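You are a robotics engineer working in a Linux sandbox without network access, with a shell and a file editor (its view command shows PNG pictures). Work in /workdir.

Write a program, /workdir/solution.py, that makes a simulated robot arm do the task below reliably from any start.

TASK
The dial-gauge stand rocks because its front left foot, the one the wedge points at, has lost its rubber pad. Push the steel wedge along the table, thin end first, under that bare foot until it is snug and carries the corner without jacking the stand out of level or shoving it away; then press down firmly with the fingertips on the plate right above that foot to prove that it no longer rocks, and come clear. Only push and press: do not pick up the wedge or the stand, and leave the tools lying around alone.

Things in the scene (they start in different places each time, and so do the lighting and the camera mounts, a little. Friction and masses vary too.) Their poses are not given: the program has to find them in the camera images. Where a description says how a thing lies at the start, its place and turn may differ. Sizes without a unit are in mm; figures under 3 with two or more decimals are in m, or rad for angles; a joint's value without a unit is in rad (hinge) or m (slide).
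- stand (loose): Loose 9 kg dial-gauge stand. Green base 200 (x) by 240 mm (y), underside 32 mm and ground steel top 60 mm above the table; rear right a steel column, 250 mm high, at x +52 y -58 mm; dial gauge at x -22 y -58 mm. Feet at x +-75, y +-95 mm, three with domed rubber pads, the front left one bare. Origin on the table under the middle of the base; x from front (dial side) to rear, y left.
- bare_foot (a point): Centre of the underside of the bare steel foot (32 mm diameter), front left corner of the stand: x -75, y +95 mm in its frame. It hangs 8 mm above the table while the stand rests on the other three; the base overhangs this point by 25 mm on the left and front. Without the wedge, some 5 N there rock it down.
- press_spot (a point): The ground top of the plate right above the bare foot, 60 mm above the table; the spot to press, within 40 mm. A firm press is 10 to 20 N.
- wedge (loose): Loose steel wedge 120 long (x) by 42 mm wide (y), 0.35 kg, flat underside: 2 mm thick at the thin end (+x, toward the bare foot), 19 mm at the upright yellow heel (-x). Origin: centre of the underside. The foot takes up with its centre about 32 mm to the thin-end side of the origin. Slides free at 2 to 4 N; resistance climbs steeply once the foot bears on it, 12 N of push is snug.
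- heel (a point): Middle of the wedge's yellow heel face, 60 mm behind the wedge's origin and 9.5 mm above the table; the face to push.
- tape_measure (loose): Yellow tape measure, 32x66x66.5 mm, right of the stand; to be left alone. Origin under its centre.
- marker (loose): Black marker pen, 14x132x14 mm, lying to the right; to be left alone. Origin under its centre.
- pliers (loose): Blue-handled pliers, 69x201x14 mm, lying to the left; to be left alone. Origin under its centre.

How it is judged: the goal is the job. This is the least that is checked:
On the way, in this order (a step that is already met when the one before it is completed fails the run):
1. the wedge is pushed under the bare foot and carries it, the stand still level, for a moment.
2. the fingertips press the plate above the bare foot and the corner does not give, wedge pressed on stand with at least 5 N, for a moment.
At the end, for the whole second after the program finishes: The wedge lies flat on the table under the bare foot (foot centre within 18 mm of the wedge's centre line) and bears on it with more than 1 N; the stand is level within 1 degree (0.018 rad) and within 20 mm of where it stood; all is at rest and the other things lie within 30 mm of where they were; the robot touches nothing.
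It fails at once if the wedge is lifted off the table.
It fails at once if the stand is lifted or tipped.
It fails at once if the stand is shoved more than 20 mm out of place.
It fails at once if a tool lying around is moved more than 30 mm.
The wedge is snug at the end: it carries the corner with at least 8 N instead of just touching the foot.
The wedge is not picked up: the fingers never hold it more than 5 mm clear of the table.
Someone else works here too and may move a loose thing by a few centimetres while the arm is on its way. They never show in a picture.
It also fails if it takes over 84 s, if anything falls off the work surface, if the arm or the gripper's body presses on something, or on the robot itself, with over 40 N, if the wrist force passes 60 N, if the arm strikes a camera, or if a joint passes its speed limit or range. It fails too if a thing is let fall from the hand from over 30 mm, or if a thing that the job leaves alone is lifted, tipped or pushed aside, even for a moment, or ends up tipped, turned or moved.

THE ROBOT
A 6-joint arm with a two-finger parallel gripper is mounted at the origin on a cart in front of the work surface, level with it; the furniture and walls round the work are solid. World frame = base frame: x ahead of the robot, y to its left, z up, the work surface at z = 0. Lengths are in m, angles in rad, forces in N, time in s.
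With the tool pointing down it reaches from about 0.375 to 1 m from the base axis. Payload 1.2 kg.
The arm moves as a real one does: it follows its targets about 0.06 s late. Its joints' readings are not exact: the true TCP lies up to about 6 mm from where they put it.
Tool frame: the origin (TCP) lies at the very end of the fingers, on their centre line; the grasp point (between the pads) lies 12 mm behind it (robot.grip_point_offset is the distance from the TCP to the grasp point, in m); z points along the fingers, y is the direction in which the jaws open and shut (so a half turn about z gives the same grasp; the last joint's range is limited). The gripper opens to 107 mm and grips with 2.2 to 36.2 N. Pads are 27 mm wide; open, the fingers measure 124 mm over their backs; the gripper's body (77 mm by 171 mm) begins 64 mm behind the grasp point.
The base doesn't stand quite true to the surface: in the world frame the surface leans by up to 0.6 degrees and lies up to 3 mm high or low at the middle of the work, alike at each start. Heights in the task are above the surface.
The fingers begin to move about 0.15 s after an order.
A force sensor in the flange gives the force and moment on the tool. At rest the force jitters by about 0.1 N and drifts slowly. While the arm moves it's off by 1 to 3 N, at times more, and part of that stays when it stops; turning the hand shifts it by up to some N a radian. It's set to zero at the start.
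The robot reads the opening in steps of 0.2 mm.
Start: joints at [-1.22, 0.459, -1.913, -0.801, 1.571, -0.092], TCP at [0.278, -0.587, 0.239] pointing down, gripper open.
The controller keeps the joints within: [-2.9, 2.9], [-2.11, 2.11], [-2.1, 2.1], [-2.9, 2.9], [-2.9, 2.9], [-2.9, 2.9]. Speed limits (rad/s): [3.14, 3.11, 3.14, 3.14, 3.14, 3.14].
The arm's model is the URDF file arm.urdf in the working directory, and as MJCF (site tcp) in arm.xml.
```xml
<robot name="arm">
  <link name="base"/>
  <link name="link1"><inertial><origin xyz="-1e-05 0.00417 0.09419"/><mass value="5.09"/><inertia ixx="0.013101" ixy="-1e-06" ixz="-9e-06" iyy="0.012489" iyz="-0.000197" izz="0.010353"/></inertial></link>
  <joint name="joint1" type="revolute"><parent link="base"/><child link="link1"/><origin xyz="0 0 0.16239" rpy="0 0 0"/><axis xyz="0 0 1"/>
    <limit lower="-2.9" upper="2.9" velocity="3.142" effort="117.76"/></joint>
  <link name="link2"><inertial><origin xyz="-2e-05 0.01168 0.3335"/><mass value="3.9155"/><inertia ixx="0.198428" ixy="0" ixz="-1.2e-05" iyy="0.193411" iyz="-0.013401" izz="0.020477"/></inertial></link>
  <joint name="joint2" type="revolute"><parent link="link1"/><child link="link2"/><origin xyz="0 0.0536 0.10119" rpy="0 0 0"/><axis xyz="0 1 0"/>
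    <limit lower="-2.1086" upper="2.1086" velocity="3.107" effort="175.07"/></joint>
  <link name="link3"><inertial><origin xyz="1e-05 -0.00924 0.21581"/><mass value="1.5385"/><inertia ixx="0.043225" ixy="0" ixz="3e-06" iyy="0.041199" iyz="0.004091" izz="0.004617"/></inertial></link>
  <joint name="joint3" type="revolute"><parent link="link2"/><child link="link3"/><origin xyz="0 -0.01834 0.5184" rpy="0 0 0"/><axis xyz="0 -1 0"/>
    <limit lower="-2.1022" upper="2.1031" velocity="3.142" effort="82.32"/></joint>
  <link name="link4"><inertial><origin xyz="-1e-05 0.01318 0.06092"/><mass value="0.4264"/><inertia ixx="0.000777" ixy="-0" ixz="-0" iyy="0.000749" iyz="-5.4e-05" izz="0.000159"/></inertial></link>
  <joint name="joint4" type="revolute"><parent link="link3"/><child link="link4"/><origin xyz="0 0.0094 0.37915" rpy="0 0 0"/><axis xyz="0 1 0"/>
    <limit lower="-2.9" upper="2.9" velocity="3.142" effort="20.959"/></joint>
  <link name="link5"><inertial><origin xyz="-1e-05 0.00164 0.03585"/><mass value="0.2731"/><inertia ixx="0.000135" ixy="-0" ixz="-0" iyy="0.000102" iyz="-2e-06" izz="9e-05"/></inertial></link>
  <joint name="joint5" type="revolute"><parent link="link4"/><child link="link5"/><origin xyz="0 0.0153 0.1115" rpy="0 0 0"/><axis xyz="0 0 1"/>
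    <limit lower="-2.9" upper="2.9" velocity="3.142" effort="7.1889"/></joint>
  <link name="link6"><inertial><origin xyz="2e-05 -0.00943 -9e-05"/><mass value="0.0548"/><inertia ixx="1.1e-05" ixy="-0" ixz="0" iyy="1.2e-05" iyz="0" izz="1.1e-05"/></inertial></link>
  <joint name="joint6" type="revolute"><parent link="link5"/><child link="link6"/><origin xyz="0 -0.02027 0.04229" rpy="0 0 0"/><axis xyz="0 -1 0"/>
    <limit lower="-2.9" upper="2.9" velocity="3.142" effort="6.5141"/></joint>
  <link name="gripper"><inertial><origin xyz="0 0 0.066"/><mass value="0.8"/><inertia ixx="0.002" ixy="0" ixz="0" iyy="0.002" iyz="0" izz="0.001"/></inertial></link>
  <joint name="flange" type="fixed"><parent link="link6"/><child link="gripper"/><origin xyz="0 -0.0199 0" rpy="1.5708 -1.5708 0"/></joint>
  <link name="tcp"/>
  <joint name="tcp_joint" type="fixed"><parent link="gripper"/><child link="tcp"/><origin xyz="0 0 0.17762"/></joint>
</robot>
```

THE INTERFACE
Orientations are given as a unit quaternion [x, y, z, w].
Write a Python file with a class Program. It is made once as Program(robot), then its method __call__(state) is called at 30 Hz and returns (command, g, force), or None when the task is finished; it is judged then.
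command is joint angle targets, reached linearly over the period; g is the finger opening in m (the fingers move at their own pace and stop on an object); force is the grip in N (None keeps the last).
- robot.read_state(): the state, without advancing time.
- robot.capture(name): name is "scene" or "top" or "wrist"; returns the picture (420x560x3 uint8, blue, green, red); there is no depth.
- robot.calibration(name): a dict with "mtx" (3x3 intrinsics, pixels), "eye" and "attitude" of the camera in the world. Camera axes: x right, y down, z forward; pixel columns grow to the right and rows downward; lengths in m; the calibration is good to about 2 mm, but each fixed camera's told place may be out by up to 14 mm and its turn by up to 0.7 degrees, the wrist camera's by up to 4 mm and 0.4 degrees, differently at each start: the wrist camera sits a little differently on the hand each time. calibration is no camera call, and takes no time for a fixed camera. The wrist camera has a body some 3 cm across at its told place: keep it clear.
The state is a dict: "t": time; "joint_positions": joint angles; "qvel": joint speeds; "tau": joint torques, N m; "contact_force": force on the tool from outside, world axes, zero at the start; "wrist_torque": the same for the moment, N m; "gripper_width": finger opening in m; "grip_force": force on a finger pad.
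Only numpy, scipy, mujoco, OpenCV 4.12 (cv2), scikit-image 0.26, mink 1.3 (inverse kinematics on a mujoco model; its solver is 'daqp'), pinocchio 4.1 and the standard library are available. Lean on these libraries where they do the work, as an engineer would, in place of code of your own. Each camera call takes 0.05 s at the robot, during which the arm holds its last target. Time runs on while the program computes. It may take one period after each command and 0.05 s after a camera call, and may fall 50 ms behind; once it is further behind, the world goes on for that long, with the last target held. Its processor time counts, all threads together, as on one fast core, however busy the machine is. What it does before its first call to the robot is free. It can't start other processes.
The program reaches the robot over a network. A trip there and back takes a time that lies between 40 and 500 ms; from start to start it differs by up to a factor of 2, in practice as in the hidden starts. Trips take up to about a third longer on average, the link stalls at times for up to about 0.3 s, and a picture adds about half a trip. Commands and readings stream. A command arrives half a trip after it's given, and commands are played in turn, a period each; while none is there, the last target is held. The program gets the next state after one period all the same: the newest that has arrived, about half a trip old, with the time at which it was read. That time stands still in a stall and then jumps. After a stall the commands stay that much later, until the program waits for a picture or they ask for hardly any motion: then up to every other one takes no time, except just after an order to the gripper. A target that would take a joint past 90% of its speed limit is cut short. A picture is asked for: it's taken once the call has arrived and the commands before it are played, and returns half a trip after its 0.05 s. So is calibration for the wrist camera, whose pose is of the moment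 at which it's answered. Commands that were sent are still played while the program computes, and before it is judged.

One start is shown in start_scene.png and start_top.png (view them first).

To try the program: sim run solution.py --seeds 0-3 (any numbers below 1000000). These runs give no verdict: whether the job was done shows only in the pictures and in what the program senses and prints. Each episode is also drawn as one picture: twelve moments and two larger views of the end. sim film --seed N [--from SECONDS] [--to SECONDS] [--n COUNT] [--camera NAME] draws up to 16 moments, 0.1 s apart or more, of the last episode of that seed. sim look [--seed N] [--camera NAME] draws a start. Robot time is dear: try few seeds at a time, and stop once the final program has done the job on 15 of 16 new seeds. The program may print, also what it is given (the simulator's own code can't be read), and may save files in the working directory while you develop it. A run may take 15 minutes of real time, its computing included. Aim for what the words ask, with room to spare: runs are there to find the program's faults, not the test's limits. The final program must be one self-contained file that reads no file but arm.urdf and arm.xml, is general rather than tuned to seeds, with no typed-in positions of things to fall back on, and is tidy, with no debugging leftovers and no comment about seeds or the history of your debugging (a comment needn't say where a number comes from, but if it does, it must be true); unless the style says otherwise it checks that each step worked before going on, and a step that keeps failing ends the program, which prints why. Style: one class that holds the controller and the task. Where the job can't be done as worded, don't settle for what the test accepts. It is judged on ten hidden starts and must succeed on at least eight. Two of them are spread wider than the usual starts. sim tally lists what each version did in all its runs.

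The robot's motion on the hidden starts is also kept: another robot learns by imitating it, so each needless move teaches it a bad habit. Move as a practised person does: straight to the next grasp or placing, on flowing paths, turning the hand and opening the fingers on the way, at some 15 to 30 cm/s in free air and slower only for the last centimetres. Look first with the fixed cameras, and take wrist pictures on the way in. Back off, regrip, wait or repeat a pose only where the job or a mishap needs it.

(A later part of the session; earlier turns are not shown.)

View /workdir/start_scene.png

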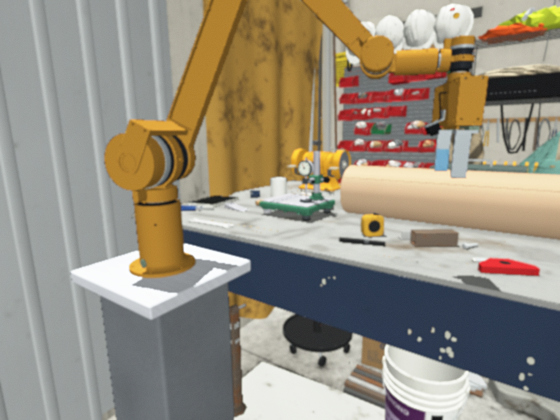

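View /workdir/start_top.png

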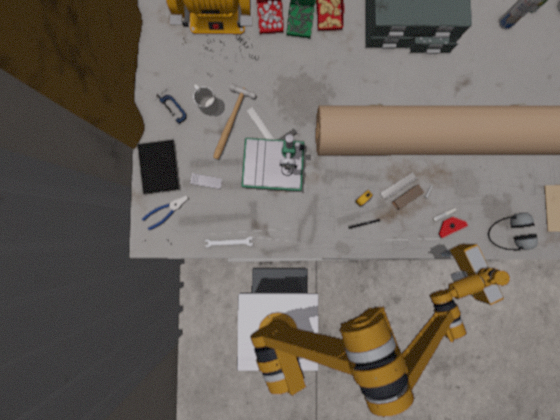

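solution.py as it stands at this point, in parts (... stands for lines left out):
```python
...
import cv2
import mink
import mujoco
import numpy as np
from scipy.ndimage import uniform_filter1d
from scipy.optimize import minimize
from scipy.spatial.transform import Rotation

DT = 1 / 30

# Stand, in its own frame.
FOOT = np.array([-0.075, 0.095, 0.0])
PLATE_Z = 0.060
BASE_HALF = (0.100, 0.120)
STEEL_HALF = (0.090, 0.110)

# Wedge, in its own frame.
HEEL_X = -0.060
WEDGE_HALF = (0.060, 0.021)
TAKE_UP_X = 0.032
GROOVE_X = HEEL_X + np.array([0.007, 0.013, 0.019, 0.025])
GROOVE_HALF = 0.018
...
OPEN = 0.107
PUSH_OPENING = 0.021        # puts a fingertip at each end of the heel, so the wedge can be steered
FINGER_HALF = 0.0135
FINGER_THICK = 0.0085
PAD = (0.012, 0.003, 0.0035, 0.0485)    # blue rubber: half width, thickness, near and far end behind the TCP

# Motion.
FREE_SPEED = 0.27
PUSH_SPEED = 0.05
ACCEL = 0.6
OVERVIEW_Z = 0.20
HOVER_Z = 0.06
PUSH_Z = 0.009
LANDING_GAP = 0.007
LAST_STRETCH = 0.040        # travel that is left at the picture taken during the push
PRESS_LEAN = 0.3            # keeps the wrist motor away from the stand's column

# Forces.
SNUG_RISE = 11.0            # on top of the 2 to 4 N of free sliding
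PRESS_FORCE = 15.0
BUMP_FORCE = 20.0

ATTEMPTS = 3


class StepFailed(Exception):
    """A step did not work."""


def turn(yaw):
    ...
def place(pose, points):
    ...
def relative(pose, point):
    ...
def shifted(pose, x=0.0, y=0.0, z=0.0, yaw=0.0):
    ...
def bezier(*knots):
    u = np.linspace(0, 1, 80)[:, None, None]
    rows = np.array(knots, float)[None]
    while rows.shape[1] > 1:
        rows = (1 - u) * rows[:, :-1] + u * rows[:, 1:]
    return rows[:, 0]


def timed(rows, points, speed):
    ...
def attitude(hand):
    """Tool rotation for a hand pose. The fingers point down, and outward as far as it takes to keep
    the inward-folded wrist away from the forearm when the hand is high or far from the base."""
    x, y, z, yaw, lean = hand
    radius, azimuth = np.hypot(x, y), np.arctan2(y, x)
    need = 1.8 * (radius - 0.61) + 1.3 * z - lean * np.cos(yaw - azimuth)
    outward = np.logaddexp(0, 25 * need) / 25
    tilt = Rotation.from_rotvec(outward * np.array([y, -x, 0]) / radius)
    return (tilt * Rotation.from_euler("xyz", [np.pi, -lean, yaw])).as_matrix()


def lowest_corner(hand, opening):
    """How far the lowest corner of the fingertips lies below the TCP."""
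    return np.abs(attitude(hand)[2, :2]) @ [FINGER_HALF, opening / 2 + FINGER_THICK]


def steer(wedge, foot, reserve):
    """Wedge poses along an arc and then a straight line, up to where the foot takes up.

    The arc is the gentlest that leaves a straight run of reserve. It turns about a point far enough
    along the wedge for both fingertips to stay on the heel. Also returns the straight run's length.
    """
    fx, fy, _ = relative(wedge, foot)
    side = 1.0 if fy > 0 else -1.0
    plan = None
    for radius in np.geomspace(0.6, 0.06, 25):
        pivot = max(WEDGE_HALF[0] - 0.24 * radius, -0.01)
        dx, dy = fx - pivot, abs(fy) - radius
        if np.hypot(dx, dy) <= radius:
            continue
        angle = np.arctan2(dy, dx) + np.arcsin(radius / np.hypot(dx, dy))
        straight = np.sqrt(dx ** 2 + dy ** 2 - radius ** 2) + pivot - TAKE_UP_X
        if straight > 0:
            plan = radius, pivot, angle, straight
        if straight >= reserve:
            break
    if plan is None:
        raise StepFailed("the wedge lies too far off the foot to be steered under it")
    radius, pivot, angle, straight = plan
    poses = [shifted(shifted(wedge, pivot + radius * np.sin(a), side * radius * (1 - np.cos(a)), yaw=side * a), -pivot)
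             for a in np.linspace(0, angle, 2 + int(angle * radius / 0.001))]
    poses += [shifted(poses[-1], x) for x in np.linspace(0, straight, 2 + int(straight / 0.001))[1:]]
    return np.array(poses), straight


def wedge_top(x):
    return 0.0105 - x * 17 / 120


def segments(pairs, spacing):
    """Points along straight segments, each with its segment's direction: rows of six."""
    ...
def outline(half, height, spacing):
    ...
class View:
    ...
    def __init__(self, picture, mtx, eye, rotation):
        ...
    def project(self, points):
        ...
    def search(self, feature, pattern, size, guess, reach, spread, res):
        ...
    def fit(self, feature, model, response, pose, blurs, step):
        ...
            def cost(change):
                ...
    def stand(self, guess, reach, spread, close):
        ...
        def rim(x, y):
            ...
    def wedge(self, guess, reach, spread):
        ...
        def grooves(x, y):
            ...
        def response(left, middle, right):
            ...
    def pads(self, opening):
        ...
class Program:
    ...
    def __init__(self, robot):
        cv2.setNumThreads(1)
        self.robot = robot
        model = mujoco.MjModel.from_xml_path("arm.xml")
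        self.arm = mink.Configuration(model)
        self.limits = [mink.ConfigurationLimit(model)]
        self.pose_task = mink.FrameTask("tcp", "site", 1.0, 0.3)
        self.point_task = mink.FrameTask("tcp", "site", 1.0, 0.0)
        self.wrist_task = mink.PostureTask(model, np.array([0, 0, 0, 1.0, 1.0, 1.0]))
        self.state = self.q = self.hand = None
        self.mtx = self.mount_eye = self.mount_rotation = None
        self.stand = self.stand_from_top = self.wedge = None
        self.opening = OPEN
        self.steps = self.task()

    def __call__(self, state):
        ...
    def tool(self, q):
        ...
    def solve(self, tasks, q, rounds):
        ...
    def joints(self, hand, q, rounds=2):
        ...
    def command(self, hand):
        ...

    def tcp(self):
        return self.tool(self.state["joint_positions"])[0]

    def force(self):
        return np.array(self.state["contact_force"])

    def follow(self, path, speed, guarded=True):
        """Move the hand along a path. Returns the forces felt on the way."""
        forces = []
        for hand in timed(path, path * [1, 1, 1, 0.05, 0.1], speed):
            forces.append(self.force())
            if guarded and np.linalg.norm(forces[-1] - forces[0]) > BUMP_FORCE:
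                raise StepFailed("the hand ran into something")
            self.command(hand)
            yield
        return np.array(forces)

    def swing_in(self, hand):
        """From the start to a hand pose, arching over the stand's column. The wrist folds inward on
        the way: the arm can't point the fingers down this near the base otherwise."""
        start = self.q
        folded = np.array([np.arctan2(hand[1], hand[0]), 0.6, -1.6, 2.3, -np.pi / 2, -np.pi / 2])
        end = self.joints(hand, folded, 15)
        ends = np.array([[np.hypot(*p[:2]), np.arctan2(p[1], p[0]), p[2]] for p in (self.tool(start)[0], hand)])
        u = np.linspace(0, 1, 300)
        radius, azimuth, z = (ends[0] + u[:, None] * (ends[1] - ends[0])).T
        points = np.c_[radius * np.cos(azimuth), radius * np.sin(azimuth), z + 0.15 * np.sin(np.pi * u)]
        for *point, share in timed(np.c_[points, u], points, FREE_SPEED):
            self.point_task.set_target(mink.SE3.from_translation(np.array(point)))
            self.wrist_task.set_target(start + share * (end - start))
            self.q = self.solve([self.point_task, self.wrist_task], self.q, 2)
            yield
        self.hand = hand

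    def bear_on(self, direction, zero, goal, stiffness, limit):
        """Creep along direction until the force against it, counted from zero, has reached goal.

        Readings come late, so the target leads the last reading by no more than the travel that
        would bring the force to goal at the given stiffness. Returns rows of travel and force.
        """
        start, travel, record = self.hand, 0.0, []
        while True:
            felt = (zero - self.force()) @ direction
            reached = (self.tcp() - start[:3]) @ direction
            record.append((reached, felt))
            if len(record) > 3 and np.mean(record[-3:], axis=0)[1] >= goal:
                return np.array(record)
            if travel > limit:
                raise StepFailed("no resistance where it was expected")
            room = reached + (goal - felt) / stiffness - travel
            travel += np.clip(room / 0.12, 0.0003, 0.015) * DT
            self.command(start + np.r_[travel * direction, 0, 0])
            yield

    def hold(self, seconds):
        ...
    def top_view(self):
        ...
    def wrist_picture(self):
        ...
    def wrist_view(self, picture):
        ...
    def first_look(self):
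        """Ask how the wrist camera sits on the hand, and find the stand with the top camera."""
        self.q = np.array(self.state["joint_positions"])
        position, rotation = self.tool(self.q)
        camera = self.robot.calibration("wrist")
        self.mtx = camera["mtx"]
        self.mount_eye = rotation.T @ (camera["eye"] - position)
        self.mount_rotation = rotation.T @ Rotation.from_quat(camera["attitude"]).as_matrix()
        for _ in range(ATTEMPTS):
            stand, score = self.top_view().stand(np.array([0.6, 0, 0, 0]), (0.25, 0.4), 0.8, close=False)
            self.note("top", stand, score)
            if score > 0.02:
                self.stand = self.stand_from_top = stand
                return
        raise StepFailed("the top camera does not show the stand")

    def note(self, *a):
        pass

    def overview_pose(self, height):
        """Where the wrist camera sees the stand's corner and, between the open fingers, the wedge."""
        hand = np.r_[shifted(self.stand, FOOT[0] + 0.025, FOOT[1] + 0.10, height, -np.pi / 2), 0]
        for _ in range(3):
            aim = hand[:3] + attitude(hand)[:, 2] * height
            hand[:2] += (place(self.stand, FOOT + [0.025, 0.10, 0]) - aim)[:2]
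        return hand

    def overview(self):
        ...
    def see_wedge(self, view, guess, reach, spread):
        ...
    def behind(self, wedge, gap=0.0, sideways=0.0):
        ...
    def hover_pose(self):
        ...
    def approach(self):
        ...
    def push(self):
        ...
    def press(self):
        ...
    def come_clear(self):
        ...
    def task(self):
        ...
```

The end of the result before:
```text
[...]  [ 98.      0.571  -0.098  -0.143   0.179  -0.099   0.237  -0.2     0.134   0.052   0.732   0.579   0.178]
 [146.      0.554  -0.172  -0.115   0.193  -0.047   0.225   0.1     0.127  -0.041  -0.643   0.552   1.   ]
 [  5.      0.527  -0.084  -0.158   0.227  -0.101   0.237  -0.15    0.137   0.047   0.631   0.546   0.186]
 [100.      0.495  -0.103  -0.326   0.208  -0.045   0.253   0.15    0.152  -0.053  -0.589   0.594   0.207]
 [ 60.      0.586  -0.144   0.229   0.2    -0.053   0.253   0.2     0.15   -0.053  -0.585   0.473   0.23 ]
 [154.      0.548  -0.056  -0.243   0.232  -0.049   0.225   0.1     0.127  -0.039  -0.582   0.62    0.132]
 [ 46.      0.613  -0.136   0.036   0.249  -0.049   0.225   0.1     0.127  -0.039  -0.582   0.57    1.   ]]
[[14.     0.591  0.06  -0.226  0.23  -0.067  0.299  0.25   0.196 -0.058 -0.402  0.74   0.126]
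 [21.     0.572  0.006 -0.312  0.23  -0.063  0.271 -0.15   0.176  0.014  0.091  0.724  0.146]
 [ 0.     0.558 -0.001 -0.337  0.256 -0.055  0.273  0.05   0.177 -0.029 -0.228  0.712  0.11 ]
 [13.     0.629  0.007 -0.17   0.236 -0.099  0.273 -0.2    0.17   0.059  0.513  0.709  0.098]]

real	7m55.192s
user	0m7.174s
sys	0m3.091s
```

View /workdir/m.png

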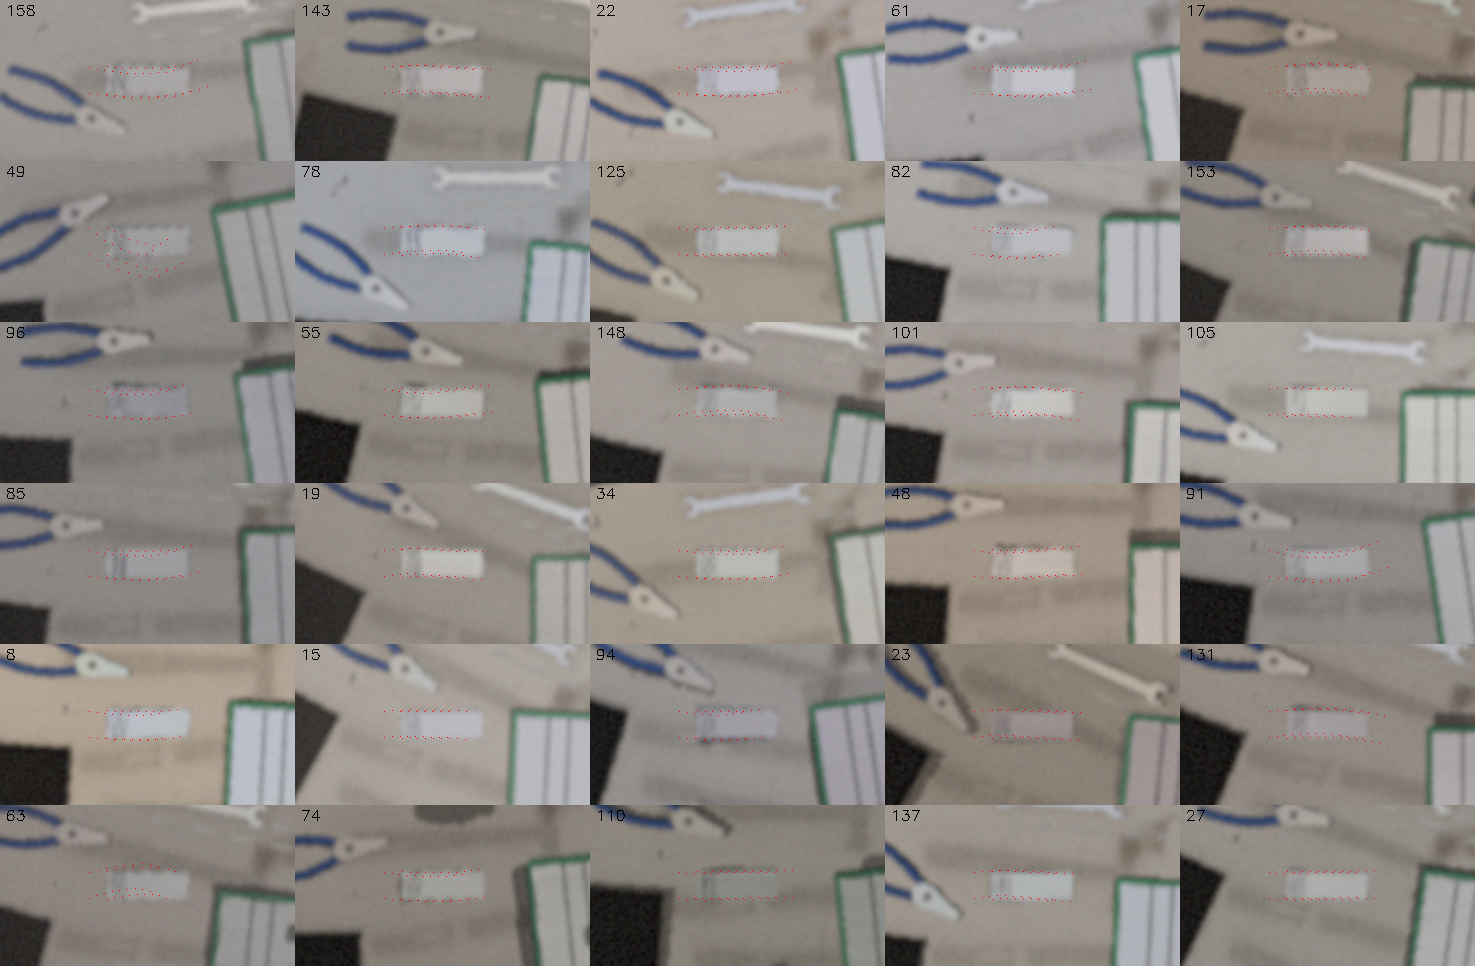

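```bash
cd /workdir; python - <<'E'
s=open('solution.py').read()
def rep(a,b):
    global s
    assert s.count(a)==1,a
    s=s.replace(a,b)
rep("STEEL_HALF = (0.090, 0.110)","STEEL_HALF = (0.091, 0.111)")
rep("PUSH_SPEED = 0.05","PUSH_SPEED = 0.06")
rep("PUSH_Z = 0.009\nLANDING_GAP = 0.007","PUSH_Z = 0.010\nLANDING_GAP = 0.005")
rep("PRESS_LEAN =","CREEP_STRETCH = 0.007       # travel that is left when the force reading takes over\nPRESS_LEAN =")
rep("""SNUG_RISE = 11.0            # on top of the 2 to 4 N of free sliding
PRESS_FORCE = 15.0
BUMP_FORCE = 20.0
""","""SNUG_RISE = 12.0            # on top of free sliding
PRESS_FORCE = 14.0
BUMP_FORCE = 20.0
PUSH_SPRING = (2000.0, 0.0002)      # N per m of commanded travel, and the arm's sag in m per N
PRESS_SPRING = (7000.0, 0.00014)
""")
a=s.index("def steer(");b=s.index("def wedge_top")
s=s[:a]+'''def arc_to(ahead, aside, reserve):
    """Radius, pivot and angle of the gentlest turn that lines the wedge up with a point and leaves a
    straight run of reserve, or else of the tightest; and that run. None if no turn will do.

    The pivot lies far enough along the wedge for both fingertips to stay on the heel.
    """
    arc = None
    for radius in np.geomspace(0.6, 0.06, 25):
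        pivot = max(WEDGE_HALF[0] - 0.24 * radius, -0.01)
        dx, dy = ahead - pivot, aside - radius
        span = np.hypot(dx, dy)
        if dx <= 0 or span <= radius:
            continue
        straight = np.sqrt(span ** 2 - radius ** 2) + pivot - TAKE_UP_X
        if straight > 0:
            arc = radius, pivot, np.arctan2(dy, dx) + np.arcsin(radius / span), straight
        if straight >= reserve:
            break
    return arc


def steer(wedge, foot, reserve):
    """Wedge poses a millimetre apart, on an arc and then straight, up to where the foot takes up.
    Where the centre line can't be brought onto the foot, up to OFF_LINE of offset is left."""
    ahead, aside, _ = relative(wedge, foot)
    side = np.sign(aside)
    for slack in np.linspace(0, OFF_LINE, 6):
        arc = (0, 0, 0, ahead - TAKE_UP_X) if abs(aside) <= slack else arc_to(ahead, abs(aside) - slack, reserve)
        if arc and arc[2] < MAX_TURN:
            break
    else:
        raise StepFailed("the wedge lies too far off the foot to be steered under it")
    radius, pivot, angle, straight = arc
    poses = [wedge]
    for a in np.linspace(0, angle, 1 + int(np.ceil(angle * radius / 0.001)))[1:]:
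        turned = shifted(wedge, pivot + radius * np.sin(a), side * radius * (1 - np.cos(a)), yaw=side * a)
        poses.append(shifted(turned, -pivot))
    return poses + [shifted(poses[-1], x) for x in np.arange(0.001, straight, 0.001)]


def short_of(poses, stretch):
    """The poses from steer() without the last stretch."""
    return poses[:max(len(poses) - round(stretch / 0.001), 1)]


'''+s[b:]
rep("ATTEMPTS = 3","OFF_LINE = 0.010            # the foot's centre may end this far from the wedge's centre line\nMAX_TURN = 1.1\nATTEMPTS = 3")
a=s.index("    def follow(");b=s.index("    def swing_in")
s=s[:a]+'''    def follow(self, path, speed, opening=None, guarded=True):
        """Move the hand along a path, setting the fingers' opening once it is under way.
        Returns the force felt towards the end."""
        forces = []
        for hand in timed(path, path * [1, 1, 1, 0.05, 0.1], speed):
            forces.append(self.force())
            if guarded and np.linalg.norm(forces[-1] - forces[0]) > BUMP_FORCE:
                raise StepFailed("the hand ran into something")
            if opening is not None and np.linalg.norm(hand[:3] - path[0, :3]) > 0.02:
                self.opening = opening
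            self.command(hand)
            yield
        return np.median(forces[-15:], axis=0)

'''+s[b:]
a=s.index("    def bear_on(");b=s.index("    def hold")
s=s[:a]+'''    def bear_on(self, direction, zero, goal, spring, limit):
        """Creep along direction until the force against it, counted from zero, has reached goal.

        Readings come late, so the target leads the last reading by no more than the arm's sag plus
        the travel that would bring the force to goal. Returns rows of travel and force.
        """
        stiffness, sag = spring
        start, travel, record = self.hand, 0.0, []
        while True:
            record.append(((self.tcp() - start[:3]) @ direction, (zero - self.force()) @ direction))
            reached, felt = np.mean(record[-3:], axis=0)
            if felt >= goal:
                return np.array(record)
            if travel > limit:
                raise StepFailed("no resistance where it was expected")
            room = reached + sag * max(felt, 0) + (goal - felt) / stiffness - travel
            travel += np.clip(room / 0.1, 3.0 / stiffness, 0.015) * DT
            self.command(start + np.r_[travel * direction, 0, 0])
            yield

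'''+s[b:]
a=s.index("    def overview_pose(")
s=s[:a]+'''    def overview_pose(self):
        """Where the wrist camera sees the stand's corner and, between the open fingers, the wedge."""
        aim = shifted(self.stand, FOOT[0] + 0.025, FOOT[1] + 0.10, yaw=-np.pi / 2)
        hand = np.r_[shifted(aim, z=OVERVIEW_Z), 0]
        for _ in range(3):
            hand[:2] = aim[:2] - attitude(hand)[:2, 2] * OVERVIEW_Z
        return hand

    def overview(self):
        """Find the stand and the wedge in one wrist picture. The open fingers in it show how the
        camera really sits on the hand."""
        picture = self.wrist_picture()
        in_hand = View(picture, self.mtx, self.mount_eye, self.mount_rotation)
        offset, score = in_hand.pads(self.state["gripper_width"])
        self.note("pads", offset, score)
        if score > 0.5 and np.linalg.norm(offset) < 0.007:
            self.mount_eye = self.mount_eye - offset
        view = self.wrist_view(picture)
        stand, score = view.stand(self.stand, (0.08, 0.08), 0.35, close=True)
        self.note("stand", stand, score)
        if score < 0.4 or abs(stand[2]) > 0.02:
            raise StepFailed("the wrist camera does not show the stand")
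        self.stand = stand
        self.table_heights = [stand[2]]
        self.see_wedge(view, shifted(stand, FOOT[0], FOOT[1] + 0.13, yaw=-np.pi / 2), (0.13, 0.12), 0.9)

    def see_wedge(self, view, guess, reach, spread):
        wedge, score = view.wedge(guess, reach, spread)
        self.note("wedge", wedge, score, wedge - guess)
        if score < 0.35:
            raise StepFailed("the wrist camera does not show the wedge")
        self.table_heights.append(wedge[2])
        wedge[2] = np.median(self.table_heights)
        self.wedge = wedge

    def check_stand(self):
        """The stand is out of the wrist camera's view by now: the top camera tells if it was moved."""
        before = self.stand_from_top
        now, score = self.top_view().stand(before, (0.07, 0.07), 0.35, close=False)
        self.note("top2", now - before, score)
        if score > STAND_SEEN and np.linalg.norm(place(now, FOOT) - place(before, FOOT)) > 0.008:
            self.stand_from_top = now
            raise StepFailed("the stand has been moved")

    # The job

    def behind(self, wedge, gap=0.0, sideways=0.0):
        """The hand pose with the fingertips at the heel of a wedge pose, or a gap behind it."""
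        hand = np.r_[shifted(wedge, HEEL_X - FINGER_HALF - gap, sideways), 0]
        hand[2] += max(PUSH_Z, 0.005 + lowest_corner(hand, PUSH_OPENING))
        return hand

    def approach(self):
        """Come down to above the heel and look again, following the wedge if it was moved."""
        for _ in range(ATTEMPTS):
            before = self.wedge
            hover = np.r_[shifted(before, HEEL_X + 0.005, z=HOVER_Z), 0]
            yield from self.follow(bezier(self.hand, hover), FREE_SPEED, PUSH_OPENING)
            self.see_wedge(self.wrist_view(self.wrist_picture()), before, (0.06, 0.06), 0.5)
            if np.linalg.norm(self.wedge[:2] - before[:2]) < 0.012:
                return self.check_stand()
        raise StepFailed("the wedge does not stay in place")

    def push(self):
        """Land behind the heel, steer the wedge onto the foot's line and drive it in until snug."""
        foot = place(self.stand, FOOT)
        poses = steer(self.wedge, foot, 0.025)
        self.note("plan", relative(self.wedge, foot), poses[-1][3] - poses[0][3])
        poses = short_of(poses, LAST_STRETCH)
        landing = self.behind(self.wedge, LANDING_GAP)
        down = bezier(self.hand, landing + 0.04 * UP, landing, landing, self.behind(self.wedge))
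        path = np.vstack([down[:-1], [self.behind(pose) for pose in poses]])
        yield from self.follow(path, PUSH_SPEED + 3 * np.abs(path[:, 2] - landing[2]))

        self.see_wedge(self.wrist_view(self.wrist_picture()), poses[-1], (0.03, 0.03), 0.3)
        back, sideways, _ = relative(self.wedge, self.hand)
        self.note("mid", relative(self.wedge, self.hand), relative(self.wedge, foot))
        if abs(back - HEEL_X + FINGER_HALF) > 0.008 or abs(sideways) > 0.012:
            raise StepFailed("the wedge has slipped off the fingertips")
        poses = short_of(steer(self.wedge, foot, 0.012), CREEP_STRETCH)
        path = np.array([self.behind(pose, sideways=sideways) for pose in poses])
        path += np.linspace(1, 0, len(path))[:, None] ** 3 * (self.hand - path[0])
        sliding = yield from self.follow(bezier(*path) if len(path) < 3 else path, PUSH_SPEED / 2)

        record = yield from self.bear_on(turn(self.hand[3])[:, 0], sliding, SNUG_RISE, PUSH_SPRING, 0.03)
        self.wedge = shifted(poses[-1], record[-1, 0])
        self.note("snug", record[-1], relative(self.wedge, foot))
        if abs(relative(self.wedge, foot)[0] - TAKE_UP_X) > 0.015:
            raise StepFailed("the wedge stopped where the foot can't be bearing on it")
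        yield from self.hold(0.2)

    def leave_for(self, hand, opening, speed=FREE_SPEED, above=0.0):
        """Back off the heel or the plate and arch over to a hand pose, arriving from above."""
        back = np.r_[shifted(self.hand, -0.02, z=0.005), self.hand[4]]
        path = bezier(self.hand, back, back + 0.11 * UP, hand + above * UP, hand)
        to_go = np.linalg.norm(path[:, :3] - hand[:3], axis=1)
        return (yield from self.follow(path, np.minimum(FREE_SPEED, speed + 5 * to_go), opening, guarded=False))

    def press(self):
        """Press on the plate above the foot and check that the corner does not give."""
        spot = np.r_[place(self.stand, FOOT + [0, 0, PLATE_Z]), self.hand[3], PRESS_LEAN]
        spot[:3] += FINGER_HALF * turn(spot[3])[:, 0]
        spot[2] += lowest_corner(spot, 0.0)
        free = yield from self.leave_for(spot + PRESS_GAP * UP, 0.0, speed=0.03, above=0.045)
        record = yield from self.bear_on(-UP[:3], free, PRESS_FORCE, PRESS_SPRING, 0.018)
        travel, force = record.T
        give = travel[-1] - travel[force < 3].max(initial=travel[0])
        self.note("press", record[-1], give, travel[-1] - PRESS_GAP)
        if give > 0.002 or travel[-1] > PRESS_GAP + 0.006:
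            raise StepFailed("the corner gives under the press")
        yield from self.hold(0.8)

    def come_clear(self):
        clear = np.r_[shifted(self.hand, -0.04, z=0.09), self.hand[4]]
        yield from self.follow(bezier(self.hand, self.hand + 0.05 * UP, clear), FREE_SPEED, guarded=False)

    def task(self):
        try:
            self.first_look()
        except StepFailed as failure:
            print(f"Giving up: {failure}.")
            return
        yield from self.swing_in(self.overview_pose())
        for attempt in range(1, ATTEMPTS + 1):
            try:
                self.overview()
                yield from self.approach()
                yield from self.push()
                yield from self.press()
                print("Done: the wedge is snug and the corner stood firm under the press.")
                break
            except StepFailed as failure:
                if attempt == ATTEMPTS:
                    print(f"Giving up: {failure}.")
                    break
                print(f"Trying again: {failure}.")
            yield from self.leave_for(self.overview_pose(), OPEN)
        yield from self.come_clear()
'''
rep("DT = 1 / 30\n","DT = 1 / 30\nUP = np.array([0, 0, 1.0, 0, 0])\n")
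rep("PRESS_LEAN = 0.3 ","PRESS_GAP = 0.004\nPRESS_LEAN = 0.3 ")
rep("if score > 0.02:","if score > STAND_SEEN:")
rep("OFF_LINE = 0.010 ","STAND_SEEN = 0.07           # least contrast of the green rim in the top picture\nOFF_LINE = 0.010 ")
rep("        self.opening = OPEN\n","        self.table_heights = []\n        self.opening = OPEN\n")
rep("""        path = np.array([self.behind(pose, sideways=sideways) for pose in poses])
        path += np.linspace(1, 0, len(path))[:, None] ** 3 * (self.hand - path[0])
        sliding = yield from self.follow(bezier(*path) if len(path) < 3 else path, PUSH_SPEED / 2)
""","""        sliding = self.force()
        if len(poses) > 2:
            path = np.array([self.behind(pose, sideways=sideways) for pose in poses])
            path += np.linspace(1, 0, len(path))[:, None] ** 3 * (self.hand - path[0])
            sliding = yield from self.follow(path, PUSH_SPEED / 2)
""")
open('solution.py','w').write(s)
E
cat > dev/clear.py <<'E'
import sys;sys.path[:0]=['dev','.']
from solution import *
np.set_printoptions(precision=3,suppress=True,linewidth=200)
P=Program(None);q0=np.array([-1.22,.459,-1.913,-.801,1.571,-.092])
def body(q,w):
    p,R=P.tool(q);d=P.arm.data;out={}
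    g=np.array([[x,y,z] for x in(-.039,0,.039) for y in np.linspace(-.086,.086,7) for z in np.linspace(-.076,-.178,4)])
    out['body']=(p+g@R.T,0.)
    out['fing']=(p+np.array([[x,s*(w/2+.009),z] for x in(-.0135,.0135) for s in(-1,1) for z in np.linspace(0,-.076,4)])@R.T,0.)
    out['cam']=(p+np.array([[.0685,-.024,-.1577]])@R.T,.025)
    ax=d.xmat[4].reshape(3,3)[:,1]
    out['motor']=(d.xpos[4]+np.linspace(.03,-.11,8)[:,None]*ax,.038)
    out['link4']=(np.linspace(d.xpos[4],d.xpos[6],6),.035)
    return out
def dist(pts,S):
    r=relative(S,pts.T).T if False else (pts-S[:3])@turn(S[3]);o=[]
    for c,rad,h in(((.052,-.058),.035,.25),((-.022,-.058),.033,.235)):
        o.append(np.hypot(np.maximum(np.linalg.norm(r[:,:2]-c,axis=1)-rad,0),np.maximum(r[:,2]-h,0)))
    roll=np.hypot(np.maximum(np.hypot(pts[:,0]-.79,pts[:,2]-.09)-.095,0),np.maximum(pts[:,1]+.15,0))
    return min(np.min(o),roll.min())
rng=np.random.default_rng(0);worst={};qm=[];vm=0;em=0
for i in range(70):
    S=np.array([rng.uniform(.44,.70),rng.uniform(-.28,.12),0,rng.uniform(-.45,.35)])
    if S[0]>.62 and S[1]<-.1: continue
    W=shifted(S,FOOT[0]+rng.uniform(-.04,.04),FOOT[1]+rng.uniform(.115,.19),yaw=-np.pi/2+rng.uniform(-.27,.27))
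    P.stand=S;P.wedge=W;P.q=q0.copy();P.opening=OPEN;P.state={'contact_force':np.zeros(3)}
    def run():
        yield 'swing',P.swing_in(P.overview_pose())
        yield 'hover',P.follow(bezier(P.hand,np.r_[shifted(W,HEEL_X+.005,z=HOVER_Z),0]),FREE_SPEED,PUSH_OPENING)
        poses=steer(W,place(S,FOOT),.025)
        yield 'push',P.follow(np.vstack([bezier(P.hand,P.behind(W)),[P.behind(p) for p in poses[1:]]]),.15)
        spot=np.r_[place(S,FOOT+[0,0,.064]),P.hand[3],PRESS_LEAN];spot[:3]+=FINGER_HALF*turn(spot[3])[:,0]
        yield 'press',P.leave_for(spot,0.,.03,.045)
        yield 'clear',P.come_clear()
    last=q0
    try:
      for ph,g in run():
        for k,_ in enumerate(g):
            vm=max(vm,abs(P.q-last).max()*30);last=P.q;qm.append(P.q)
            if ph!='swing': em=max(em,np.linalg.norm(P.tool(P.q)[0]-P.hand[:3]))
            if k%2:continue
            for n,(pts,r) in body(P.q,P.opening).items():
                d=dist(pts,S)-r
                if d<worst.get((ph,n),(9,))[0]:worst[ph,n]=(round(d,3),S,k)
    except StepFailed as e: print(e,relative(W,place(S,FOOT)))
for k,v in worst.items():
    if v[0]<.06:print(k,v)
print(np.min(qm,0),np.max(qm,0),vm,em)
E
python dev/clear.py
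```

```text
('swing', 'body') (np.float64(0.014), array([ 0.61 ,  0.085,  0.   , -0.398]), 86)
('swing', 'fing') (np.float64(0.007), array([ 0.681,  0.107,  0.   , -0.438]), 98)
('swing', 'cam') (np.float64(0.038), array([ 0.492,  0.097,  0.   , -0.158]), 70)
('push', 'motor') (np.float64(-0.003), array([ 0.459, -0.252,  0.   ,  0.245]), 46)
('press', 'body') (np.float64(0.033), array([ 0.681,  0.107,  0.   , -0.438]), 36)
('press', 'cam') (np.float64(0.053), array([ 0.61 ,  0.085,  0.   , -0.398]), 38)
('press', 'motor') (np.float64(-0.013), array([ 0.59 , -0.202,  0.   , -0.029]), 44)
('press', 'link4') (np.float64(0.042), array([ 0.446, -0.215,  0.   ,  0.257]), 42)
('clear', 'body') (np.float64(0.033), array([ 0.681,  0.107,  0.   , -0.438]), 6)
('clear', 'cam') (np.float64(0.053), array([ 0.61 ,  0.085,  0.   , -0.398]), 0)
('clear', 'motor') (np.float64(-0.013), array([ 0.59 , -0.202,  0.   , -0.029]), 0)
('clear', 'link4') (np.float64(0.042), array([ 0.446, -0.215,  0.   ,  0.257]), 2)
[-1.22   0.172 -2.102 -0.801 -1.613 -2.596] [ 0.78   1.749  0.469  2.886  1.571 -0.092] 34.71748028063523 0.10808391100052457
```

```bash
cd /workdir; python - <<'E'
s=open('solution.py').read()
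a=s.index("        ends = np.array([[np.hypot");b=s.index("        for *point, share")
s=s[:a]+'''        a, b = (np.array([np.hypot(*p[:2]), np.arctan2(p[1], p[0]), p[2], share])
                for p, share in ((self.tool(start)[0], 0), (hand, 1)))
        lift = np.array([0, 0, ARCH, 0])
        radius, azimuth, z, shares = bezier(a, a + 0.35 * (b - a) + 0.7 * lift, a + 0.9 * (b - a) + lift, b).T
        points = np.c_[radius * np.cos(azimuth), radius * np.sin(azimuth), z]
'''+s[b:].replace("np.c_[points, u]","np.c_[points, shares]")
s=s.replace("OVERVIEW_Z = 0.20","ARCH = 0.22\nOVERVIEW_Z = 0.20").replace("np.linspace(0, 1, 80)","np.linspace(0, 1, 150)")
open('solution.py','w').write(s)
s=open('dev/clear.py').read()
s=s.replace("(((.052,-.058),.035,.25),","(((.052,-.058),.015,.25),((.052,-.058),.055,.17),")
s=s.replace("return min(np.min(o),roll.min())","return [*np.min(o,axis=1),roll.min()]")
s=s.replace("d=dist(pts,S)-r\n","dd=np.array(dist(pts,S))-r;d=dd.min()\n").replace("(round(d,3),S,k)","(round(d,3),dd.argmin(),S,k)")
s=s.replace("    last=q0\n","    last=q0;vm=em=0;qm=[]\n").replace("    except StepFailed","      if vm>1.8 or em>.001 or np.max(qm,0)[3]>2.5 or np.min(qm,0)[5]<-2.5 or np.min(qm,0)[2]<-2.08: print('KIN',S,np.hypot(*place(W,[-.08,0,0])[:2]).round(3),np.min(qm,0),np.max(qm,0),round(vm,2),round(em,4))\n    except StepFailed").replace("range(70)","range(120)")
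open('dev/clear.py','w').write(s)
E
python dev/clear.py
```

```text
KIN [ 0.681  0.107  0.    -0.438] 0.902 [-1.22   0.451 -1.997 -0.801 -1.613 -0.929] [ 0.452  1.743  0.453  2.9    1.571 -0.092] 60.44 0.4139
KIN [ 0.459 -0.08   0.     0.145] 0.399 [-1.22   0.172 -2.102 -0.801 -1.571 -2.42 ] [ 0.419  0.903 -1.727  2.317  1.571 -0.092] 1.35 0.0101
KIN [ 0.446 -0.215  0.     0.257] 0.337 [-1.22   0.098 -2.093 -0.801 -1.571 -2.13 ] [ 0.078  0.875 -1.761  2.253  1.571 -0.092] 1.55 0.0
KIN [ 0.591 -0.204  0.     0.33 ] 0.396 [-1.22   0.287 -1.913 -0.801 -1.575 -2.596] [ 0.001  0.934 -1.59   2.407  1.571 -0.092] 1.47 0.0
KIN [ 0.543 -0.199  0.     0.3  ] 0.365 [-1.22   0.236 -2.068 -0.801 -1.572 -2.9  ] [-0.058  0.889 -1.691  2.374  1.571 -0.092] 1.47 0.0239
('swing', 'body') (np.float64(0.013), np.int64(0), array([ 0.459, -0.08 ,  0.   ,  0.145]), 60)
('swing', 'fing') (np.float64(0.04), np.int64(0), array([ 0.681,  0.107,  0.   , -0.438]), 96)
('swing', 'cam') (np.float64(0.018), np.int64(0), array([ 0.489, -0.011,  0.   , -0.294]), 58)
('push', 'motor') (np.float64(-0.003), np.int64(2), array([ 0.459, -0.252,  0.   ,  0.245]), 46)
('press', 'body') (np.float64(0.033), np.int64(2), array([ 0.681,  0.107,  0.   , -0.438]), 36)
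('press', 'cam') (np.float64(0.053), np.int64(2), array([ 0.61 ,  0.085,  0.   , -0.398]), 38)
('press', 'motor') (np.float64(-0.011), np.int64(0), array([ 0.552, -0.225,  0.   ,  0.081]), 42)
('press', 'link4') (np.float64(0.058), np.int64(0), array([ 0.446, -0.215,  0.   ,  0.257]), 42)
('clear', 'body') (np.float64(0.033), np.int64(2), array([ 0.681,  0.107,  0.   , -0.438]), 6)
('clear', 'cam') (np.float64(0.053), np.int64(2), array([ 0.61 ,  0.085,  0.   , -0.398]), 0)
('clear', 'motor') (np.float64(-0.011), np.int64(0), array([ 0.552, -0.225,  0.   ,  0.081]), 0)
('clear', 'link4') (np.float64(0.058), np.int64(0), array([ 0.446, -0.215,  0.   ,  0.257]), 0)
[-1.22   0.449 -1.913 -0.801 -1.607 -1.475] [ 0.45   1.299 -0.631  2.458  1.571 -0.092] 0.9790476784361979 2.0083693534704792e-08
```

```bash
cd /workdir; python - <<'E'
s=open('solution.py').read()
s=s.replace("ARCH = 0.22","ARCH = 0.25").replace("0.7 * lift","0.8 * lift")
s=s.replace("need = 1.8 * (radius - 0.61) + 1.3 * z - lean","need = 1.8 * (radius - 0.61) + 1.5 * max(radius - 0.75, 0) + 1.3 * z - lean")
s=s.replace("FOOT + [0, 0, PLATE_Z]), self.hand[3], PRESS_LEAN]","FOOT + [0, 0, PLATE_Z]), self.stand[3] + PRESS_YAW, PRESS_LEAN]")
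s=s.replace("PRESS_LEAN = 0.3            # keeps the wrist motor away from the stand's column","PRESS_YAW = -1.2            # heading on the stand and lean that keep the wrist away from the column\nPRESS_LEAN = 0.3")
open('solution.py','w').write(s)
s=open('dev/clear.py').read()
s=s.replace("out['motor']=(d.xpos[4]+np.linspace(.03,-.11,8)[:,None]*ax,.038)","out['motor']=(d.xpos[4]+np.array([[.038*np.cos(a),y,.038*np.sin(a)] for a in np.arange(0,6.2,.3) for y in np.linspace(.03,-.12,10)])@d.xmat[4].reshape(3,3).T,0.)")
s=s.replace("P.hand[3],PRESS_LEAN]","S[3]+float(sys.argv[1]),PRESS_LEAN]")
open('dev/clear.py','w').write(s)
E
for y in -1.57 -1.2 -1.0; do python dev/clear.py $y > dev/c$y.txt & done; wait; tail -n 30 dev/c-1*.txt
```

```text
==> dev/c-1.0.txt <==
KIN [ 0.589 -0.277  0.     0.168] 0.506 [-1.22   0.279 -1.913 -0.801 -1.58  -2.777] [-0.045  1.025 -1.479  2.415  1.571 -0.092] 1.96 0.0
KIN [ 0.459 -0.08   0.     0.145] 0.399 [-1.22   0.128 -2.102 -0.801 -1.571 -2.365] [ 0.419  0.903 -1.721  2.317  1.571 -0.092] 1.35 0.0101
KIN [ 0.667 -0.091  0.     0.28 ] 0.584 [-1.22   0.324 -1.913 -0.801 -1.587 -2.532] [ 0.307  1.096 -1.263  2.409  1.571 -0.092] 1.59 0.0
KIN [ 0.459 -0.252  0.     0.245] 0.336 [-1.22   0.087 -2.048 -0.801 -1.571 -2.9  ] [-0.053  0.88  -1.74   2.282  1.571 -0.092] 1.63 0.0093
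KIN [ 0.464 -0.048  0.    -0.292] 0.565 [-1.22   0.261 -1.913 -0.801 -1.577 -1.728] [ 0.401  1.081 -1.316  2.412  1.571 -0.092] 2.11 0.0
KIN [ 0.693 -0.079  0.     0.153] 0.632 [-1.22   0.365 -1.913 -0.801 -1.594 -2.349] [ 0.266  1.192 -0.962  2.422  1.571 -0.092] 2.33 0.0
KIN [ 0.55  -0.045  0.    -0.352] 0.682 [-1.22   0.34  -1.913 -0.801 -1.59  -1.678] [ 0.338  1.19  -0.966  2.421  1.571 -0.092] 1.95 0.0
KIN [ 0.615 -0.135  0.    -0.186] 0.656 [-1.22   0.352 -1.913 -0.801 -1.592 -2.049] [ 0.157  1.171 -1.031  2.414  1.571 -0.092] 2.06 0.0
KIN [ 0.446 -0.215  0.     0.257] 0.337 [-1.22   0.051 -2.102 -0.801 -1.571 -2.9  ] [ 0.078  0.875 -1.756  2.253  1.571 -0.092] 1.88 0.0027
KIN [ 0.585 -0.275  0.     0.12 ] 0.485 [-1.22   0.282 -1.913 -0.801 -1.58  -2.714] [-0.034  1.015 -1.508  2.415  1.571 -0.092] 1.73 0.0
KIN [ 0.591 -0.204  0.     0.33 ] 0.396 [-1.22   0.246 -1.913 -0.801 -1.575 -2.848] [ 0.001  0.934 -1.59   2.407  1.571 -0.092] 1.46 0.0
KIN [ 0.543 -0.199  0.     0.3  ] 0.365 [-1.22   0.194 -2.068 -0.801 -1.572 -2.9  ] [-0.058  0.889 -1.687  2.374  1.571 -0.092] 1.47 0.0231
KIN [ 0.577 -0.189  0.     0.172] 0.436 [-1.22   0.26  -1.913 -0.801 -1.577 -2.621] [ 0.121  0.953 -1.563  2.412  1.571 -0.092] 1.38 0.0
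KIN [ 0.54  -0.054  0.     0.339] 0.445 [-1.22   0.199 -1.913 -0.801 -1.572 -2.546] [ 0.459  0.942 -1.681  2.378  1.571 -0.092] 1.23 0.0
KIN [ 0.61  -0.181  0.     0.297] 0.45 [-1.22   0.269 -1.913 -0.801 -1.578 -2.747] [ 0.135  0.98  -1.545  2.414  1.571 -0.092] 1.38 0.0
KIN [ 0.638 -0.034  0.    -0.191] 0.69 [-1.22   0.384 -1.913 -0.801 -1.597 -1.857] [ 0.342  1.209 -0.905  2.427  1.571 -0.092] 1.98 0.0
KIN [ 0.573 -0.202  0.     0.174] 0.484 [-1.22   0.256 -1.913 -0.801 -1.576 -2.652] [ 0.061  0.999 -1.558  2.411  1.571 -0.092] 1.96 0.0
KIN [ 0.52  -0.187  0.     0.071] 0.441 [-1.22   0.217 -1.913 -0.801 -1.573 -2.52 ] [ 0.213  0.94  -1.647  2.391  1.571 -0.092] 1.38 0.0
KIN [ 0.472 -0.249  0.    -0.023] 0.411 [-1.22   0.181 -2.026 -0.801 -1.572 -2.581] [ 0.078  0.913 -1.694  2.363  1.571 -0.092] 1.53 0.0
KIN [ 0.552 -0.225  0.     0.081] 0.47 [-1.22   0.252 -1.913 -0.801 -1.576 -2.593] [ 0.002  1.01  -1.526  2.41   1.571 -0.092] 2.11 0.0
KIN [ 0.488 -0.183  0.     0.136] 0.405 [-1.22   0.155 -1.981 -0.801 -1.571 -2.622] [ 0.153  0.912 -1.708  2.341  1.571 -0.092] 1.48 0.0
KIN [ 0.65  -0.1    0.     0.251] 0.558 [-1.22   0.314 -1.913 -0.801 -1.585 -2.515] [ 0.288  1.065 -1.354  2.412  1.571 -0.092] 1.44 0.0
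('swing', 'body') (np.float64(0.043), np.int64(0), array([ 0.459, -0.08 ,  0.   ,  0.145]), 62)
('swing', 'cam') (np.float64(0.046), np.int64(0), array([ 0.55 , -0.045,  0.   , -0.352]), 56)
('push', 'motor') (np.float64(0.001), np.int64(2), array([ 0.591, -0.204,  0.   ,  0.33 ]), 48)
('press', 'cam') (np.float64(0.059), np.int64(2), array([ 0.681,  0.107,  0.   , -0.438]), 32)
('press', 'motor') (np.float64(0.001), np.int64(2), array([ 0.591, -0.204,  0.   ,  0.33 ]), 0)
('clear', 'cam') (np.float64(0.059), np.int64(2), array([ 0.681,  0.107,  0.   , -0.438]), 0)
('clear', 'motor') (np.float64(0.029), np.int64(0), array([ 0.459, -0.08 ,  0.   ,  0.145]), 0)
[-1.22   0.438 -1.913 -0.801 -1.607 -1.465] [ 0.449  1.264 -0.714  2.443  1.571 -0.092] 0.9802184454802965 2.0083693579995386e-08

==> dev/c-1.2.txt <==
KIN [0.548 0.014 0.    0.119] 0.553 [-1.22   0.279 -1.913 -0.801 -1.58  -1.886] [ 0.455  1.105 -1.244  2.415  1.571 -0.092] 2.16 0.0
KIN [ 0.589 -0.277  0.     0.168] 0.506 [-1.22   0.279 -1.913 -0.801 -1.58  -2.564] [-0.045  1.025 -1.479  2.415  1.571 -0.092] 1.58 0.0
KIN [ 0.459 -0.08   0.     0.145] 0.399 [-1.22   0.128 -2.102 -0.801 -1.571 -2.269] [ 0.419  0.903 -1.721  2.317  1.571 -0.092] 1.35 0.0101
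KIN [ 0.459 -0.252  0.     0.245] 0.336 [-1.22   0.087 -2.048 -0.801 -1.571 -2.758] [-0.053  0.88  -1.74   2.282  1.571 -0.092] 1.63 0.0
KIN [ 0.693 -0.079  0.     0.153] 0.632 [-1.22   0.365 -1.913 -0.801 -1.594 -2.135] [ 0.266  1.192 -0.962  2.422  1.571 -0.092] 1.97 0.0
KIN [ 0.446 -0.215  0.     0.257] 0.337 [-1.22   0.051 -2.087 -0.801 -1.571 -2.701] [ 0.078  0.875 -1.756  2.253  1.571 -0.092] 1.53 0.0
KIN [ 0.585 -0.275  0.     0.12 ] 0.485 [-1.22   0.282 -1.913 -0.801 -1.58  -2.501] [-0.034  1.015 -1.508  2.415  1.571 -0.092] 1.56 0.0
KIN [ 0.591 -0.204  0.     0.33 ] 0.396 [-1.22   0.246 -1.913 -0.801 -1.575 -2.634] [ 0.001  0.934 -1.59   2.407  1.571 -0.092] 1.46 0.0
KIN [ 0.543 -0.199  0.     0.3  ] 0.365 [-1.22   0.194 -2.068 -0.801 -1.572 -2.9  ] [-0.058  0.889 -1.687  2.374  1.571 -0.092] 1.47 0.0231
KIN [ 0.61  -0.181  0.     0.297] 0.45 [-1.22   0.269 -1.913 -0.801 -1.578 -2.534] [ 0.135  0.98  -1.545  2.414  1.571 -0.092] 1.37 0.0
('swing', 'body') (np.float64(0.043), np.int64(0), array([ 0.459, -0.08 ,  0.   ,  0.145]), 62)
('swing', 'cam') (np.float64(0.046), np.int64(0), array([ 0.55 , -0.045,  0.   , -0.352]), 56)
('push', 'motor') (np.float64(0.001), np.int64(2), array([ 0.591, -0.204,  0.   ,  0.33 ]), 48)
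('press', 'cam') (np.float64(0.053), np.int64(2), array([ 0.681,  0.107,  0.   , -0.438]), 42)
('press', 'motor') (np.float64(0.001), np.int64(2), array([ 0.591, -0.204,  0.   ,  0.33 ]), 0)
('clear', 'cam') (np.float64(0.053), np.int64(2), array([ 0.681,  0.107,  0.   , -0.438]), 6)
('clear', 'motor') (np.float64(0.024), np.int64(0), array([ 0.488, -0.162,  0.   ,  0.01 ]), 0)
[-1.22   0.438 -1.913 -0.801 -1.607 -1.401] [ 0.449  1.264 -0.714  2.443  1.571 -0.092] 0.9802184454802965 2.0083693579995386e-08

==> dev/c-1.57.txt <==
KIN [ 0.459 -0.08   0.     0.145] 0.399 [-1.22   0.128 -2.102 -0.801 -1.571 -2.269] [ 0.419  0.903 -1.721  2.317  1.571 -0.092] 1.35 0.0101
KIN [ 0.446 -0.215  0.     0.257] 0.337 [-1.22   0.051 -2.081 -0.801 -1.571 -2.292] [ 0.078  0.875 -1.756  2.253  1.571 -0.092] 1.53 0.0
KIN [ 0.591 -0.204  0.     0.33 ] 0.396 [-1.22   0.246 -1.913 -0.801 -1.575 -2.505] [ 0.001  0.934 -1.59   2.407  1.571 -0.092] 1.46 0.0
KIN [ 0.543 -0.199  0.     0.3  ] 0.365 [-1.22   0.194 -2.068 -0.801 -1.572 -2.9  ] [-0.058  0.889 -1.687  2.374  1.571 -0.092] 1.63 0.0231
('swing', 'body') (np.float64(0.043), np.int64(0), array([ 0.459, -0.08 ,  0.   ,  0.145]), 62)
('swing', 'cam') (np.float64(0.046), np.int64(0), array([ 0.55 , -0.045,  0.   , -0.352]), 56)
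('push', 'motor') (np.float64(0.001), np.int64(2), array([ 0.591, -0.204,  0.   ,  0.33 ]), 48)
('press', 'cam') (np.float64(0.05), np.int64(2), array([ 0.681,  0.107,  0.   , -0.438]), 34)
('press', 'motor') (np.float64(0.001), np.int64(2), array([ 0.591, -0.204,  0.   ,  0.33 ]), 0)
('clear', 'cam') (np.float64(0.05), np.int64(2), array([ 0.681,  0.107,  0.   , -0.438]), 0)
('clear', 'motor') (np.float64(0.008), np.int64(0), array([ 0.54 , -0.054,  0.   ,  0.339]), 0)
[-1.22   0.438 -1.913 -0.801 -1.607 -1.401] [ 0.449  1.264 -0.714  2.443  1.571 -0.092] 0.9802184454802965 2.0083693579995386e-08
```

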